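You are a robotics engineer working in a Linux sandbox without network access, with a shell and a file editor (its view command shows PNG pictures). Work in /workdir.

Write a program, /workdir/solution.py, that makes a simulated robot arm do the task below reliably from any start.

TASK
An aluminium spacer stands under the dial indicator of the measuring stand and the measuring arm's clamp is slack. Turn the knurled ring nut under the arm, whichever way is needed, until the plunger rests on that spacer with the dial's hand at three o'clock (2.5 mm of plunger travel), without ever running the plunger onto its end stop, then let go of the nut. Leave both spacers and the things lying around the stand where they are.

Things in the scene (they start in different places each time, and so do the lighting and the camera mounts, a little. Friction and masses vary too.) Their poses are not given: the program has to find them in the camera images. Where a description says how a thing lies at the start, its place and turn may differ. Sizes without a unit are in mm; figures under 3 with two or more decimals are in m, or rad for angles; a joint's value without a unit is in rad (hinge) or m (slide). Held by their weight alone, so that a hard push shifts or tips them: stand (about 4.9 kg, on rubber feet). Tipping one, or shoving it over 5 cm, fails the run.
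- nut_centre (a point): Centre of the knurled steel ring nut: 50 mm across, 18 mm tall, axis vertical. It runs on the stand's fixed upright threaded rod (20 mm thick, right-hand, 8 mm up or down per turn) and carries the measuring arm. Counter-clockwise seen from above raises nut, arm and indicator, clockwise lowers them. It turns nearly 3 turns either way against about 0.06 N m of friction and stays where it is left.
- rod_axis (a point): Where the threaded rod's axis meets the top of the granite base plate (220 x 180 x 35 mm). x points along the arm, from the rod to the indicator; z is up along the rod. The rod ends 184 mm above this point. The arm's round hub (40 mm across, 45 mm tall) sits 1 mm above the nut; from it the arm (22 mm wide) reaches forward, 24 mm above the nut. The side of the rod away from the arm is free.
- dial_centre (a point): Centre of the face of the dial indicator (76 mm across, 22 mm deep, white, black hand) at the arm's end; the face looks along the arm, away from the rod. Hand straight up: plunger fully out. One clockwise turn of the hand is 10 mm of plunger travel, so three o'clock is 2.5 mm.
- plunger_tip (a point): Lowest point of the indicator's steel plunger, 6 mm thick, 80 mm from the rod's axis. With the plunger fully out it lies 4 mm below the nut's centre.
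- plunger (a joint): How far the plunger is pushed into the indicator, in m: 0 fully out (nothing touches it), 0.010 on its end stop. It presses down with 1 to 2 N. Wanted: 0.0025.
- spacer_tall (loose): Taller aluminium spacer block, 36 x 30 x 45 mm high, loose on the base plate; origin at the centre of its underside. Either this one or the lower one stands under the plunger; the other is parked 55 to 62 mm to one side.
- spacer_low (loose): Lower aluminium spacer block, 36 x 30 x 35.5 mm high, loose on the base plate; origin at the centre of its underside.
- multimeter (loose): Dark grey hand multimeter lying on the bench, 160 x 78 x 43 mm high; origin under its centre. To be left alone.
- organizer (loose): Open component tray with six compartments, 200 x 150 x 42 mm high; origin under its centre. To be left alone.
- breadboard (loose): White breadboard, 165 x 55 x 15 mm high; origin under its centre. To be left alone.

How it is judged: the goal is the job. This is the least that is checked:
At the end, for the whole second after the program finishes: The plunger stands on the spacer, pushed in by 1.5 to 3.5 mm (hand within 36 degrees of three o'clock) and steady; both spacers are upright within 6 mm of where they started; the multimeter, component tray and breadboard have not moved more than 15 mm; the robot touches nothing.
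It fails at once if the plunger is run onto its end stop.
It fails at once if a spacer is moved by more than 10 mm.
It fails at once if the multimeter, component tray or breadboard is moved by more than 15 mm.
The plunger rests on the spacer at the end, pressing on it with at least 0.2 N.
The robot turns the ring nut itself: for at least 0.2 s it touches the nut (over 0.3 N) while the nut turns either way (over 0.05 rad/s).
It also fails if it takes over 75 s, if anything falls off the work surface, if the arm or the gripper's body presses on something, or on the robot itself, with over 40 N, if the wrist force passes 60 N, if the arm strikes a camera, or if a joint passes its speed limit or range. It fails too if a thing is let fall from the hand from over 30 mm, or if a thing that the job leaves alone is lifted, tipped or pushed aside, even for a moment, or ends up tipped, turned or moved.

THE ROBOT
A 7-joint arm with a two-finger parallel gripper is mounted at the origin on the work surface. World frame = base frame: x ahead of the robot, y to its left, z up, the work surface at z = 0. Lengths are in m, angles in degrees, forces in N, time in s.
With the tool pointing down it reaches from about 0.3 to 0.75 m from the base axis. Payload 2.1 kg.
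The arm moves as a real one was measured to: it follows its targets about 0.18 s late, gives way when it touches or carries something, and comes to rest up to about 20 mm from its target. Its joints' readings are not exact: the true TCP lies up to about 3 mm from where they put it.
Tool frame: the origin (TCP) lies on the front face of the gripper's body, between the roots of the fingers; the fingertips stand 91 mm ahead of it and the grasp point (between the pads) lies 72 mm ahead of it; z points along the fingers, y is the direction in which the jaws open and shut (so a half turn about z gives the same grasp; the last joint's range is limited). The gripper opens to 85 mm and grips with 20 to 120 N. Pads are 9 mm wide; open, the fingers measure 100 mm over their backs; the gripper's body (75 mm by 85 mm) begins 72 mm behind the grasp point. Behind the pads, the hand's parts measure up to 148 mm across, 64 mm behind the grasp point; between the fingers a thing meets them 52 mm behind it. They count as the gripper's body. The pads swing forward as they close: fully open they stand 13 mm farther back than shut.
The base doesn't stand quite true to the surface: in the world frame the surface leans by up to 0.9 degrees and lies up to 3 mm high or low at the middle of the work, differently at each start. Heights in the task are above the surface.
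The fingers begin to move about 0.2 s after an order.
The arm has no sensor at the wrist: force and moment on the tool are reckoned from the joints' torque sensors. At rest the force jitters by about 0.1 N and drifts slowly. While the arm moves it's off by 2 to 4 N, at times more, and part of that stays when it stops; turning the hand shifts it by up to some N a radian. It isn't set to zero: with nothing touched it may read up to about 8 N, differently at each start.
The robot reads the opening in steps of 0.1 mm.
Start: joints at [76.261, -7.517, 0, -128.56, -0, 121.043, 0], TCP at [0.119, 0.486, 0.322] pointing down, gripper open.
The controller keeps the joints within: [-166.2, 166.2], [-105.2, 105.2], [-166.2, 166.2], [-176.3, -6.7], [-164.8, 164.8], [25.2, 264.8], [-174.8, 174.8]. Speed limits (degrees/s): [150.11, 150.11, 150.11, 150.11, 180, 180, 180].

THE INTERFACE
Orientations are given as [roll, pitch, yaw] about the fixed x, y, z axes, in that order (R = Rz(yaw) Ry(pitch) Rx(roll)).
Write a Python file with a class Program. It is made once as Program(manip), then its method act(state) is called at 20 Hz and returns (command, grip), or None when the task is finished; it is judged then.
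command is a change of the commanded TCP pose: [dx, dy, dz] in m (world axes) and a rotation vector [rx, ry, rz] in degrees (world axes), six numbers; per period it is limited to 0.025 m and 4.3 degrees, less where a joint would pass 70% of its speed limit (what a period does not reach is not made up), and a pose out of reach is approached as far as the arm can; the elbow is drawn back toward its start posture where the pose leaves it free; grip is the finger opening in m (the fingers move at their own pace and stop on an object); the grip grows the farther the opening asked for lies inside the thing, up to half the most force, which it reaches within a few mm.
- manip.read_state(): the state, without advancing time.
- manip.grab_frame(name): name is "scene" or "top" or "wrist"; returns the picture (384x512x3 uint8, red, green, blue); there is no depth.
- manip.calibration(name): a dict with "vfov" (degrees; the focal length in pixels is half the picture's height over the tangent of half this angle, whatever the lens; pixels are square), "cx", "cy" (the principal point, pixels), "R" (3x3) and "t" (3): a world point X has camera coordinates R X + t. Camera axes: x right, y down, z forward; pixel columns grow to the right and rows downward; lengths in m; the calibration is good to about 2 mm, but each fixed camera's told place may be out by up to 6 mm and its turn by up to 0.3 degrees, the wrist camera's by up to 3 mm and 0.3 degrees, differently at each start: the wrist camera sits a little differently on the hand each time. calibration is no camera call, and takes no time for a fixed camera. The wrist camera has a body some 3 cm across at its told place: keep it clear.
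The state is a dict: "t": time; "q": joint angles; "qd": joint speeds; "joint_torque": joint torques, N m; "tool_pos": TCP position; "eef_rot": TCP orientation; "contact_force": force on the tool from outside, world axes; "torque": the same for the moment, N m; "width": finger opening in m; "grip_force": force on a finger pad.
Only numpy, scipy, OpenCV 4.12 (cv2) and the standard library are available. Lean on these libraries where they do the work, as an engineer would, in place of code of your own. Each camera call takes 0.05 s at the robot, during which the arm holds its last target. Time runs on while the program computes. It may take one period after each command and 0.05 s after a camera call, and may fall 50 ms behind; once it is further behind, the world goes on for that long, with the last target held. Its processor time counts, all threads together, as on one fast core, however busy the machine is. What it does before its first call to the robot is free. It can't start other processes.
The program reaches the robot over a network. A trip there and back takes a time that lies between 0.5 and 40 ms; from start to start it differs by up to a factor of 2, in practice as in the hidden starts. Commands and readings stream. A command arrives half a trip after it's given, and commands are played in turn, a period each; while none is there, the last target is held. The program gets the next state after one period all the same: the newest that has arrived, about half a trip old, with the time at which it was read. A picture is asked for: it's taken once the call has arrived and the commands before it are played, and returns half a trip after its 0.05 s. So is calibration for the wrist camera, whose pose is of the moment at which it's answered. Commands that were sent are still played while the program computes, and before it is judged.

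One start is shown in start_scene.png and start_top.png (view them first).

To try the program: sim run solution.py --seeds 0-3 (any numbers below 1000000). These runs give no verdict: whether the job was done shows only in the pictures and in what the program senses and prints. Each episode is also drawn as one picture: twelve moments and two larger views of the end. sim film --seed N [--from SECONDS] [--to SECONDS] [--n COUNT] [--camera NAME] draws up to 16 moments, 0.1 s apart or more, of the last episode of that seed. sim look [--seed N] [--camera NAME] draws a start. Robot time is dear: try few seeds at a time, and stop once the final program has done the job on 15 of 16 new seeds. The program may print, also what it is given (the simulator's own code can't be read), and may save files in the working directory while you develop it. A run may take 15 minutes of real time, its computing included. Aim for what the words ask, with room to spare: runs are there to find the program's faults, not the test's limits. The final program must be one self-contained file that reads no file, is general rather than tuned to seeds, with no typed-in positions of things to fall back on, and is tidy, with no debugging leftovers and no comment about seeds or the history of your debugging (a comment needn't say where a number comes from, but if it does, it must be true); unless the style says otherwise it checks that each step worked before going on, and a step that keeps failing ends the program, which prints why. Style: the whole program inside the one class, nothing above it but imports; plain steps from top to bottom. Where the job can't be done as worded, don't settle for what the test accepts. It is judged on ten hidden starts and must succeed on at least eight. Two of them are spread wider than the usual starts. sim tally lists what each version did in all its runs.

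View /workdir/start_scene.png

View /workdir/start_top.png

```bash
cd /workdir; ls -la; sim --help; sim run --help; sim look --help; sim film --help; nproc; python3 -V
```

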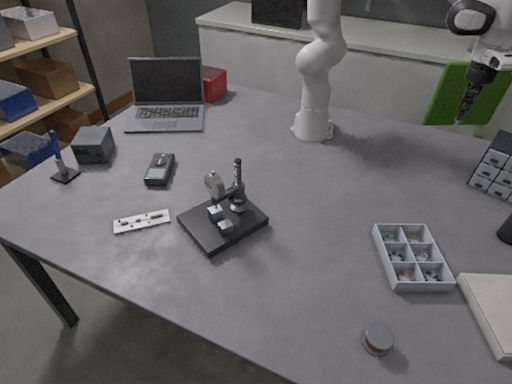

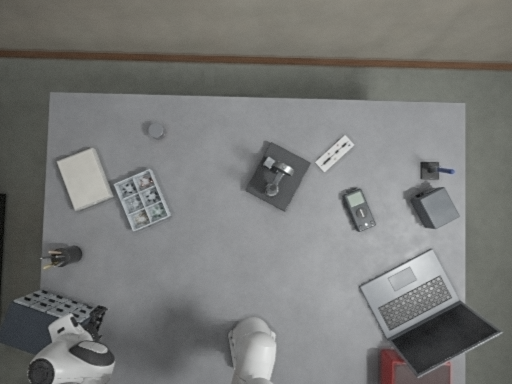

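```text
total 504
drwxr-xr-x  3 agent agent   4096 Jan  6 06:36 .
drwxr-xr-x 23 root  root    4096 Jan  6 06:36 ..
drwxr-xr-x  2 agent agent   4096 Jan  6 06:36 pics
-rw-r--r--  1 agent agent 259712 Jan  1  1970 start_scene.png
-rw-r--r--  1 agent agent 238301 Jan  1  1970 start_top.png
usage: sim [-h] {run,look,film,tally} ...

positional arguments:
  {run,look,film,tally}

options:
  -h, --help            show this help message and exit
usage: sim run [-h] [--seeds SEEDS] [--film] program

positional arguments:
  program

options:
  -h, --help     show this help message and exit
  --seeds SEEDS
  --film
usage: sim look [-h] [--seed SEED] [--camera CAMERA]

options:
  -h, --help       show this help message and exit
  --seed SEED
  --camera CAMERA
usage: sim film [-h] [--seed SEED] [--from START] [--to STOP] [--n N]
                [--camera CAMERA]

options:
  -h, --help       show this help message and exit
  --seed SEED
  --from START
  --to STOP
  --n N
  --camera CAMERA
4
Python 3.13.15
```

```bash
cd /workdir; for s in 0 1 2 3 4 5; do sim look --seed $s; done; sim look --seed 0 --camera wrist; ls pics; sim tally
```

```text
picture: /workdir/pics/look_1.png
picture: /workdir/pics/look_2.png
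picture: /workdir/pics/look_3.png
picture: /workdir/pics/look_4.png
picture: /workdir/pics/look_5.png
picture: /workdir/pics/look_6.png
picture: /workdir/pics/look_7.png
look_1.png
look_2.png
look_3.png
look_4.png
look_5.png
look_6.png
look_7.png
no runs yet
```

```bash
cd /workdir; python3 -c "
import cv2,numpy as np
im=[cv2.imread(f'pics/look_{i}.png') for i in range(1,8)]
print([i.shape for i in im])
cv2.imwrite('m.png',np.vstack([np.hstack(im[:3]),np.hstack(im[3:6])]))"
```

View /workdir/m.png

View /workdir/pics/look_7.png

```text
[(384, 512, 3), (384, 512, 3), (384, 512, 3), (384, 512, 3), (384, 512, 3), (384, 512, 3), (384, 512, 3)]
```

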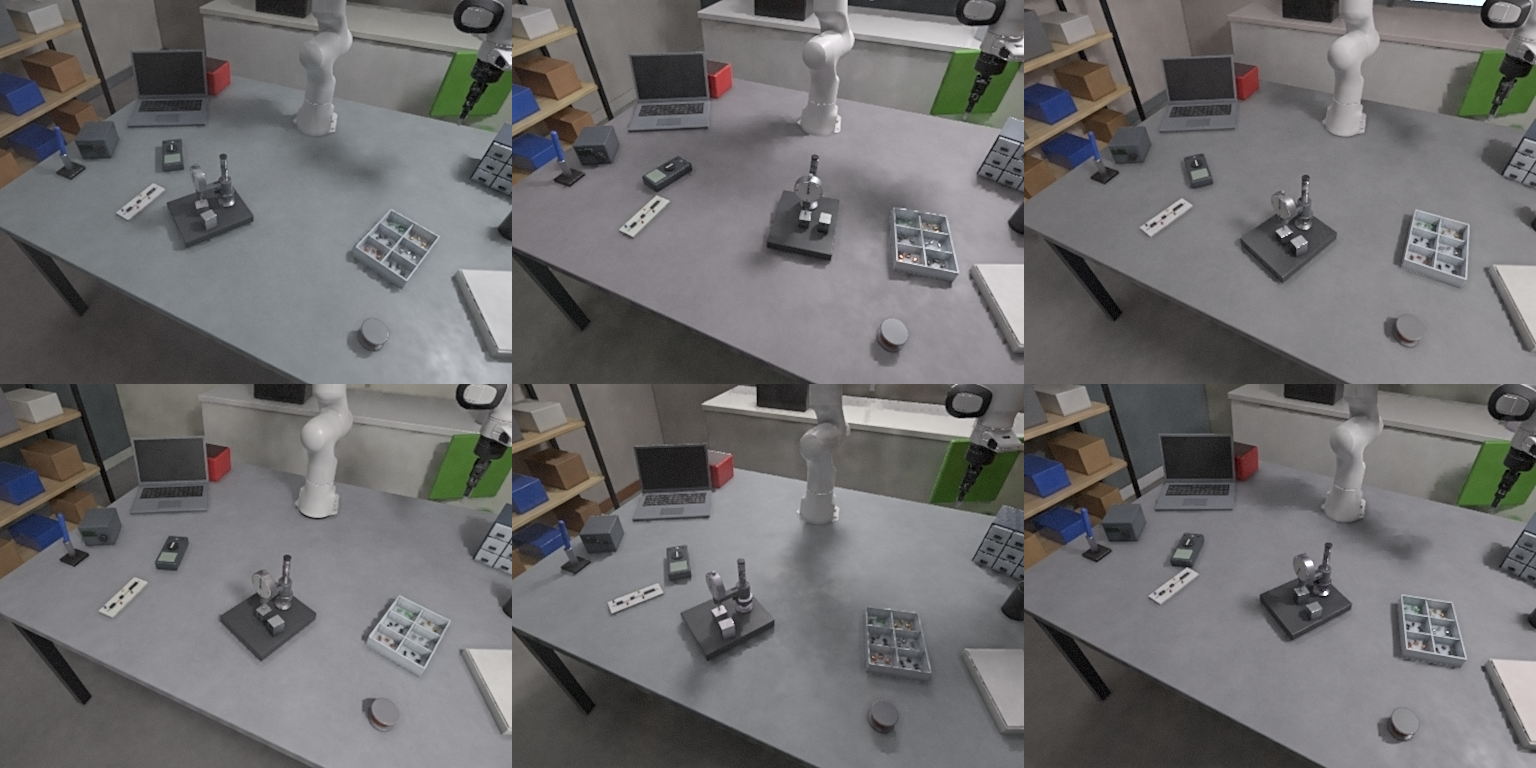

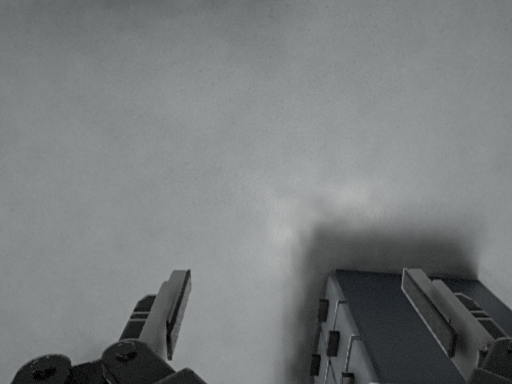

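```bash
cd /workdir; mkdir -p d; cat > p0.py <<'E'
import numpy as np, cv2, pickle, time
class Program:
    def __init__(s,m):
        s.m=m
    def act(s,st):
        np.set_printoptions(precision=4,suppress=True)
        print(st)
        o={}
        for n in ['scene','top','wrist']:
            c=s.m.calibration(n); o[n]=(s.m.grab_frame(n),c)
            R=np.array(c['R']);print(n,c,-R.T@np.array(c['t']))
        o['st']=st
        pickle.dump(o,open('d/s_%d.pkl'%(time.time()*1000),'wb'))
        return None
E
sim run p0.py --seeds 0; ls d
for s in 0 1 2 3 4 5 6 7 8 9 10 11; do sim look --seed $s --camera top; done
```

```text
seed 0: ran (1.52 s)
  peaks (forces smoothed over 0.04 s; joint_speed as a share of its limit): {'wrist_N': 0.03, 'joint_speed': 0.0}
  printed:
    {'t': 0.0, 'q': array([  76.2601,   -7.2697,    0.0011, -128.5777,   -0.    ,  121.0354,
              0.001 ]), 'qd': array([-0.0451, -0.0246, -0.0434, -0.0256,  0.0155,  0.0639,  0.0342]), 'joint_torque': array([  0.552 , -28.3448,   0.4387,  23.8927,   0.9238,   2.2979,
            -0.0234]), 'tool_pos': array([0.1187, 0.4855, 0.3196]), 'eef_rot': array([179.9999,   0.2726,  76.2602]), 'contact_force': array([ 1.4569,  1.326 , -2.127 ]), 'torque': array([ 0.1738, -0.3423, -0.0957]), 'grip_force': 0.0, 'width': 0.08536200000000001}
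    scene {'vfov': 61.27354655447393, 'cx': 252.91579633569506, 'cy': 191.10696070370747, 'R': array([[-0.4304,  0.9025,  0.0154],
           [ 0.6242,  0.3099, -0.7172],
           [-0.6521, -0.2991, -0.6967]]), 't': array([ 0.2557, -0.2707,  1.4034])} [1.1941 0.2728 0.7797]
    top {'vfov': 56.52340001037363, 'cx': 256.6995321831892, 'cy': 191.4577544566419, 'R': array([[-0.0074, -1.    , -0.0066],
           [-0.9977,  0.0078, -0.0673],
           [ 0.0673,  0.0061, -0.9977]]), 't': array([-0.0218,  0.5945,  1.3828])} [ 0.4999 -0.0349  1.4195]
    wrist {'vfov': 48.12733079890018, 'cx': 253.58872617592206, 'cy': 194.19659600245222, 'R': array([[-0.9713,  0.2379,  0.0007],
           [ 0.2288,  0.9334,  0.2765],
           [ 0.0651,  0.2688, -0.961 ]]), 't': array([ 0.0146, -0.5149,  0.269 ])} [0.1145 0.4048 0.4009]
1 run
s_1799217476287.pkl
picture: /workdir/pics/look_8.png
picture: /workdir/pics/look_9.png
picture: /workdir/pics/look_10.png
picture: /workdir/pics/look_11.png
picture: /workdir/pics/look_12.png
picture: /workdir/pics/look_13.png
picture: /workdir/pics/look_14.png
picture: /workdir/pics/look_15.png
picture: /workdir/pics/look_16.png
picture: /workdir/pics/look_17.png
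picture: /workdir/pics/look_18.png
picture: /workdir/pics/look_19.png
```

```bash
cd /workdir; python3 -c "
import cv2,numpy as np
im=[cv2.imread(f'pics/look_{i}.png')[80:280,120:400] for i in range(8,20)]
cv2.imwrite('m.png',cv2.resize(np.vstack([np.hstack(im[i:i+4]) for i in (0,4,8)]),None,fx=1.6,fy=1.6,interpolation=cv2.INTER_CUBIC))
import pickle,glob
from scipy.spatial.transform import Rotation as Ro
o=pickle.load(open(glob.glob('d/s_*')[0],'rb'));st=o['st'];c=o['wrist'][1]
R=Ro.from_euler('xyz',st['eef_rot'],degrees=True).as_matrix()
print(R.T@(-c['R'].T@c['t']-st['tool_pos']), R.T@c['R'].T)
"
```

View /workdir/m.png

```text
[-0.07980708  0.0151002  -0.08092708] [[ 4.22739777e-04  9.59674017e-01  2.81114928e-01]
 [-9.99999665e-01  6.02738124e-04 -5.53839254e-04]
 [-7.00943825e-04 -2.81114599e-01  9.59673950e-01]]
```

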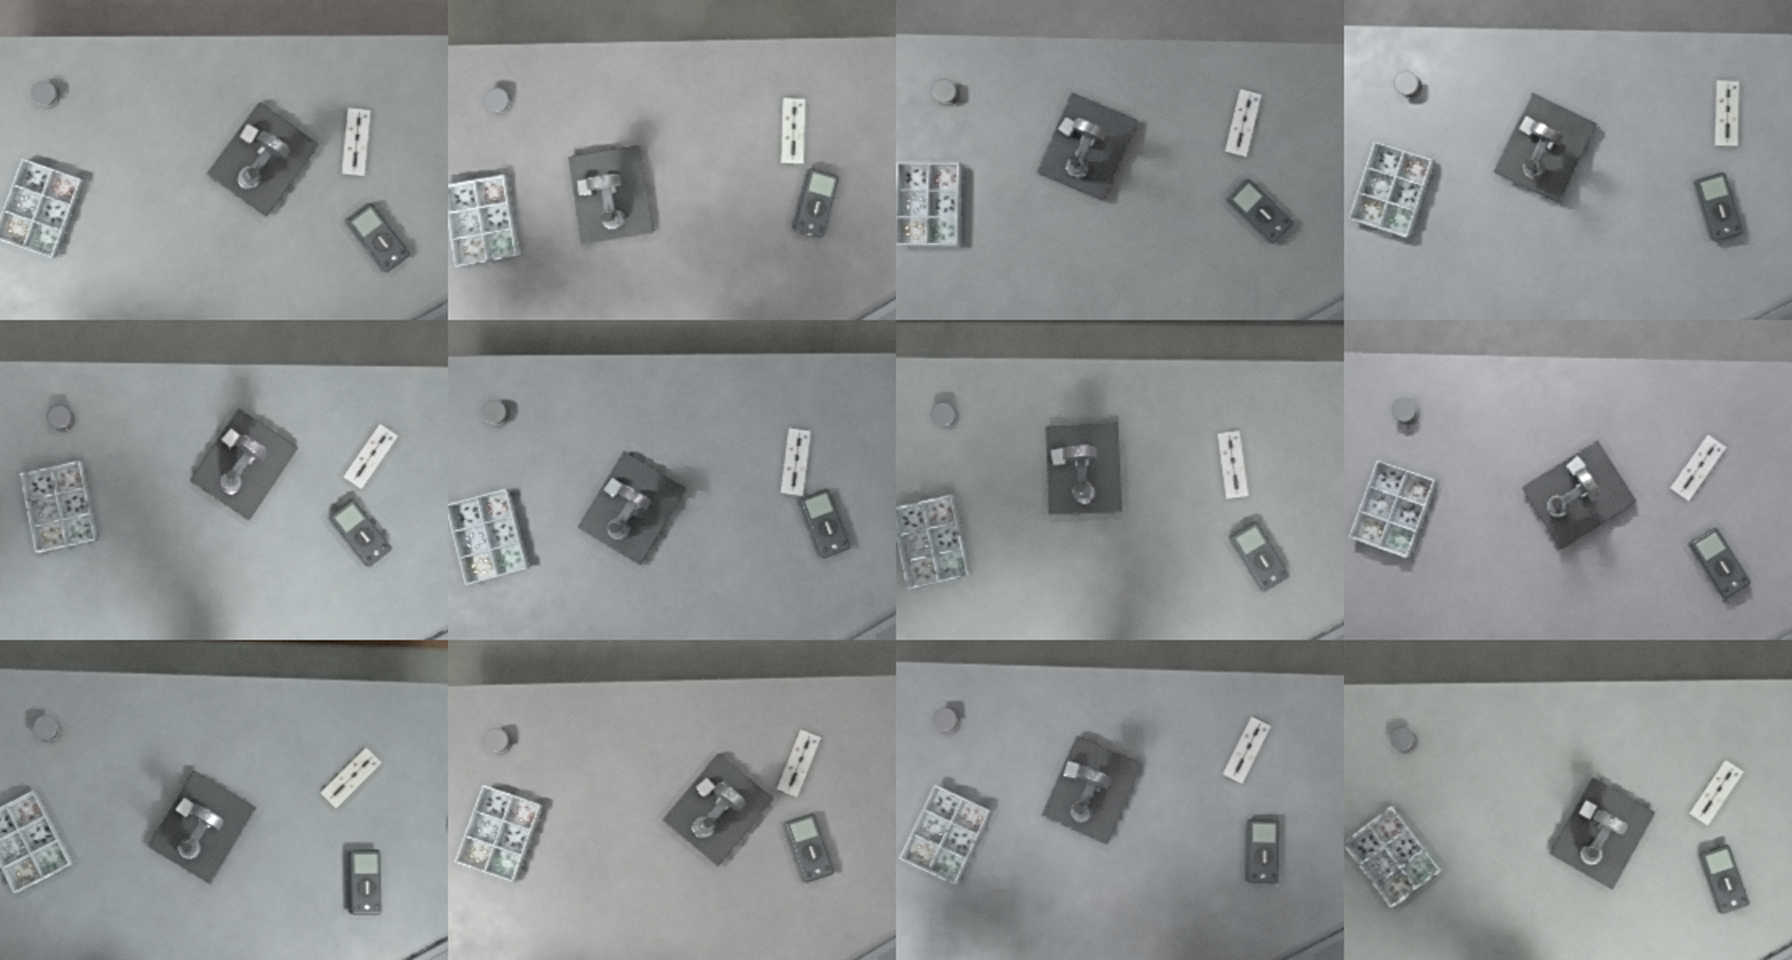

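```bash
cd /workdir; cat > kin.py <<'E'
import numpy as np
from scipy.spatial.transform import Rotation as Ro
np.set_printoptions(precision=3,suppress=True,linewidth=160)
A=[0,0,0,.0825,-.0825,0,.088];D=[.333,0,.316,0,.384,0,0];AL=np.radians([0,-90,90,90,-90,90,90])
LO=np.radians([-166.2,-105.2,-166.2,-176.3,-164.8,25.2,-174.8]);HI=np.radians([166.2,105.2,166.2,-6.7,164.8,264.8,174.8])
Q0=np.radians([76.261,-7.517,0,-128.56,0,121.043,0])
L=0
def fk(q):
    T=np.eye(4);Ts=[]
    for a,d,al,t in zip(A,D,AL,q):
        ca,sa,c,s=np.cos(al),np.sin(al),np.cos(t),np.sin(t)
        T=T@np.array([[c,-s,0,a],[s*ca,c*ca,-sa,-d*sa],[s*sa,c*sa,ca,d*ca],[0,0,0,1]]);Ts.append(T)
    p=T[:3,3]+T[:3,2]*L
    J=np.array([np.r_[np.cross(t[:3,2],p-t[:3,3]),t[:3,2]] for t in Ts]).T
    return p,T[:3,:3],J,Ts
L=fk(Q0)[0][2]-.322
def ik(q,p,R,n=10):
    for i in range(n):
        pp,RR,J,_=fk(q);e=np.r_[p-pp,Ro.from_matrix(R@RR.T).as_rotvec()]
        Ji=J.T@np.linalg.inv(J@J.T+1e-4*np.eye(6))
        q=np.clip(q+Ji@e+(np.eye(7)-np.linalg.pinv(J)@J)@(Q0-q)*.02,LO,HI)
    return q,np.linalg.norm(e)
def go(q,p,R,n=40):
    p0,R0,_,_=fk(q);rv=Ro.from_matrix(R@R0.T).as_rotvec()
    for s in np.linspace(0,1,n):q,e=ik(q,p0+(p-p0)*s,Ro.from_rotvec(rv*s).as_matrix()@R0,4)
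    return q,e
def ori(az,tilt): return (Ro.from_euler('z',az,degrees=True)*Ro.from_euler('y',-tilt,degrees=True)*Ro.from_euler('x',180,degrees=True)).as_matrix()
if __name__=='__main__':
    print(L,fk(Q0)[:2])
    for r in (.44,.5,.6):
      for tilt in (45,55):
        c=np.array([r,0,.08]);print('r',r,tilt)
        q,e=go(Q0,np.array([r-.05,0,.32]),ori(0,0))
        for az in (0,-30,-60,-90,-120,-90,-60,-30,0,30,60,30,0):
            R=ori(az,tilt);q,e=go(q,c-R[:,2]*.075,R,20);print(az,np.degrees(q).round(),round(e,4),fk(q)[3][5][:3,3],np.linalg.svd(fk(q)[2])[1][-1].round(3))
E
python3 kin.py
```

```text
0.2077398060945656 (array([0.119, 0.486, 0.322]), array([[ 0.237,  0.971,  0.   ],
       [ 0.971, -0.237,  0.   ],
       [ 0.   ,  0.   , -1.   ]]))
r 0.44 45
0 [ -14.   18.   14. -174.    3.  236.   -5.] 0.0 [0.178 0.008 0.218] 0.128
-30 [  53.   20.  -21. -165.   56.  221.   10.] 0.0 [0.206 0.118 0.219] 0.089
-60 [  48.   31.  -13. -133.  117.  224.  -26.] 0.0 [0.346 0.241 0.224] 0.142
-90 [  25.   43.    3. -106.  134.  246.  -30.] 0.0 [0.484 0.254 0.226] 0.163
-120 [ 11.  56.  12. -81. 143. 265. -22.] 0.0024 [0.597 0.207 0.222] 0.122
-90 [  20.   43.    9. -106.  130.  248.  -27.] 0.0 [0.48  0.255 0.224] 0.164
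-60 [  38.   30.   -3. -134.  112.  227.  -23.] 0.0 [0.341 0.24  0.223] 0.147
-30 [  58.   20.  -26. -165.   55.  219.   12.] 0.0 [0.205 0.115 0.219] 0.085
0 [  32.   21.  -33. -174.   -9.  237.   13.] 0.0 [ 0.179 -0.02   0.219] 0.109
30 [   3.   23.  -32. -162.  -61.  236.    6.] 0.0 [ 0.218 -0.139  0.218] 0.127
60 [  -3.   34.  -32. -135.  -98.  243.   16.] 0.0 [ 0.331 -0.237  0.22 ] 0.176
30 [  -0.   23.  -29. -162.  -61.  235.    5.] 0.0 [ 0.217 -0.138  0.218] 0.127
0 [  24.   19.  -25. -174.   -6.  237.    9.] 0.0 [ 0.179 -0.014  0.219] 0.118
r 0.44 55
0 [  -7.   33.    6. -171.    1.  259.   -4.] 0.0001 [0.158 0.006 0.17 ] 0.142
-30 [  55.   31.  -19. -165.   55.  234.   21.] 0.0 [0.183 0.111 0.175] 0.118
-60 [  55.   39.  -16. -132.  113.  229.  -17.] 0.0 [0.322 0.255 0.173] 0.154
-90 [  30.   50.    0. -101.  132.  252.  -26.] 0.0 [0.479 0.277 0.177] 0.156
-120 [ 19.  65.   1. -69. 147. 265. -27.] 0.1436 [0.614 0.221 0.178] 0.098
-90 [  25.   50.    7. -102.  128.  255.  -23.] 0.0 [0.475 0.278 0.176] 0.156
-60 [  46.   37.   -7. -133.  109.  233.  -14.] 0.0 [0.318 0.253 0.172] 0.16
-30 [  66.   34.  -28. -166.   53.  229.   27.] 0.0 [0.181 0.104 0.178] 0.107
0 [  35.   39.  -33. -171.   -5.  260.   22.] 0.0 [ 0.162 -0.033  0.175] 0.127
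30 [   1.   36.  -30. -160.  -55.  256.   -0.] 0.0 [ 0.195 -0.14   0.17 ] 0.151
60 [ -11.   41.  -27. -134.  -94.  253.    8.] 0.0 [ 0.31  -0.25   0.171] 0.187
30 [  -9.   33.  -22. -161.  -56.  252.   -4.] 0.0 [ 0.192 -0.135  0.17 ] 0.15
0 [  17.   34.  -16. -171.   -2.  259.   10.] 0.0 [ 0.159 -0.015  0.171] 0.138
r 0.5 45
0 [ -25.   21.   27. -165.    9.  229.  -12.] 0.0001 [0.239 0.018 0.219] 0.143
-30 [  51.   24.  -24. -155.   56.  215.    4.] 0.0 [0.27  0.126 0.218] 0.09
-60 [  39.   36.   -9. -120.  118.  226.  -35.] 0.0 [0.419 0.243 0.229] 0.143
-90 [ 19.  51.   7. -90. 132. 252. -36.] 0.0 [0.552 0.25  0.23 ] 0.134
-120 [ 12.  72.   9. -49. 143. 265. -34.] 0.2097 [0.671 0.196 0.231] 0.049
-90 [ 14.  51.  15. -90. 126. 255. -33.] 0.0 [0.548 0.252 0.228] 0.134
-60 [  30.   35.    0. -121.  112.  230.  -32.] 0.0 [0.414 0.242 0.227] 0.148
-30 [  52.   24.  -25. -155.   55.  215.    5.] 0.0 [0.27  0.125 0.218] 0.088
0 [  28.   21.  -30. -165.  -10.  229.   14.] 0.0 [ 0.24  -0.021  0.22 ] 0.139
30 [   1.   26.  -26. -151.  -63.  231.   15.] 0.0 [ 0.286 -0.149  0.22 ] 0.137
60 [  -3.   39.  -29. -123.  -98.  244.   26.] 0.0 [ 0.405 -0.241  0.224] 0.167
30 [   0.   26.  -26. -151.  -63.  231.   14.] 0.0 [ 0.286 -0.149  0.22 ] 0.137
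0 [  23.   20.  -24. -165.   -8.  229.   11.] 0.0 [ 0.239 -0.017  0.219] 0.145
r 0.5 55
0 [ -19.   32.   19. -163.    4.  249.  -11.] 0.0001 [0.219 0.017 0.172] 0.164
-30 [  50.   33.  -21. -155.   53.  229.   14.] 0.0 [0.246 0.121 0.172] 0.128
-60 [  47.   43.  -14. -120.  113.  230.  -25.] 0.0 [0.394 0.259 0.177] 0.148
-90 [ 24.  58.   4. -84. 128. 259. -33.] 0.0 [0.548 0.274 0.182] 0.123
-120 [  7.  85.  32. -35. 122. 265. -35.] 0.3989 [0.672 0.209 0.193] 0.013
-90 [ 17.  58.  14. -85. 121. 263. -29.] 0.0 [0.543 0.276 0.179] 0.123
-60 [  38.   41.   -5. -121.  108.  235.  -22.] 0.0 [0.389 0.258 0.175] 0.154
-30 [  59.   35.  -29. -156.   51.  225.   20.] 0.0 [0.243 0.114 0.174] 0.119
0 [  32.   36.  -31. -163.   -6.  250.   20.] 0.0 [ 0.221 -0.029  0.174] 0.154
30 [   0.   36.  -26. -151.  -55.  249.    7.] 0.0 [ 0.261 -0.15   0.171] 0.175
60 [ -10.   45.  -25. -122.  -93.  252.   18.] 0.0 [ 0.383 -0.256  0.173] 0.172
30 [  -6.   34.  -20. -151.  -56.  246.    4.] 0.0 [ 0.259 -0.146  0.17 ] 0.171
0 [  18.   32.  -18. -163.   -3.  249.   11.] 0.0 [ 0.219 -0.016  0.171] 0.165
r 0.6 45
0 [ -27.   28.   31. -147.   17.  219.  -23.] 0.0001 [0.343 0.034 0.223] 0.164
-30 [  56.   35.  -36. -138.   57.  202.    1.] 0.0 [0.372 0.13  0.218] 0.077
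-60 [  85.   65.  -69. -129.   35.  157.   62.] 0.0 [0.418 0.16  0.25 ] 0.208
-90 [  72.   62.  -65. -108.   13.  126.   98.] 0.0 [0.513 0.191 0.289] 0.173
-120 [ 49.  61. -51. -79.   8.  96. 123.] 0.0 [0.619 0.181 0.313] 0.121
-90 [  64.   50.  -55. -108.   -5.  127.  110.] 0.0 [0.517 0.179 0.301] 0.166
-60 [  79.   51.  -66. -131.    1.  161.   85.] 0.0 [0.422 0.134 0.275] 0.185
-30 [  68.   40.  -54. -144.   21.  198.   38.] 0.0 [0.357 0.077 0.231] 0.141
0 [  22.   27.  -25. -148.  -14.  218.   18.] 0.0 [ 0.341 -0.027  0.221] 0.166
30 [  -8.   32.  -15. -131.  -70.  222.   29.] 0.0 [ 0.401 -0.164  0.225] 0.115
60 [ -2.  51. -28. -97. -99. 247.  43.] 0.0 [ 0.53  -0.243  0.235] 0.131
30 [   1.   33.  -24. -130.  -70.  226.   32.] 0.0 [ 0.404 -0.167  0.227] 0.127
0 [  19.   26.  -22. -148.  -12.  218.   15.] 0.0 [ 0.34  -0.023  0.22 ] 0.167
r 0.6 55
0 [ -22.   35.   24. -148.    7.  236.  -16.] 0.0001 [0.32  0.025 0.173] 0.2
-30 [  49.   40.  -27. -138.   54.  218.    7.] 0.0 [0.351 0.132 0.171] 0.12
-60 [ 33.  52.  -7. -95. 114. 236. -41.] 0.0 [0.515 0.262 0.188] 0.125
-90 [ 13.  83.  26. -36. 101. 265. -52.] 0.2703 [0.656 0.257 0.201] 0.014
-120 [  42.  105.   46.   -7.   99.  265. -112.] 0.4594 [0.479 0.476 0.117] 0.051
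-90 [ 14.  84.  25. -32. 102. 265. -54.] 0.2691 [0.658 0.257 0.203] 0.005
-60 [ 24.  52.   4. -96. 106. 241. -38.] 0.0 [0.511 0.262 0.185] 0.128
-30 [  49.   39.  -26. -138.   54.  219.    6.] 0.0 [0.351 0.133 0.171] 0.12
0 [  25.   36.  -26. -148.   -8.  236.   18.] 0.0 [ 0.32  -0.027  0.174] 0.197
30 [  -4.   39.  -19. -133.  -58.  239.   18.] 0.0 [ 0.371 -0.163  0.174] 0.167
60 [ -9.  54. -23. -97. -93. 252.  35.] 0.0 [ 0.507 -0.262  0.183] 0.134
30 [  -5.   39.  -18. -133.  -58.  238.   17.] 0.0 [ 0.371 -0.163  0.173] 0.166
0 [  17.   34.  -18. -148.   -5.  236.   12.] 0.0 [ 0.319 -0.018  0.172] 0.204
```

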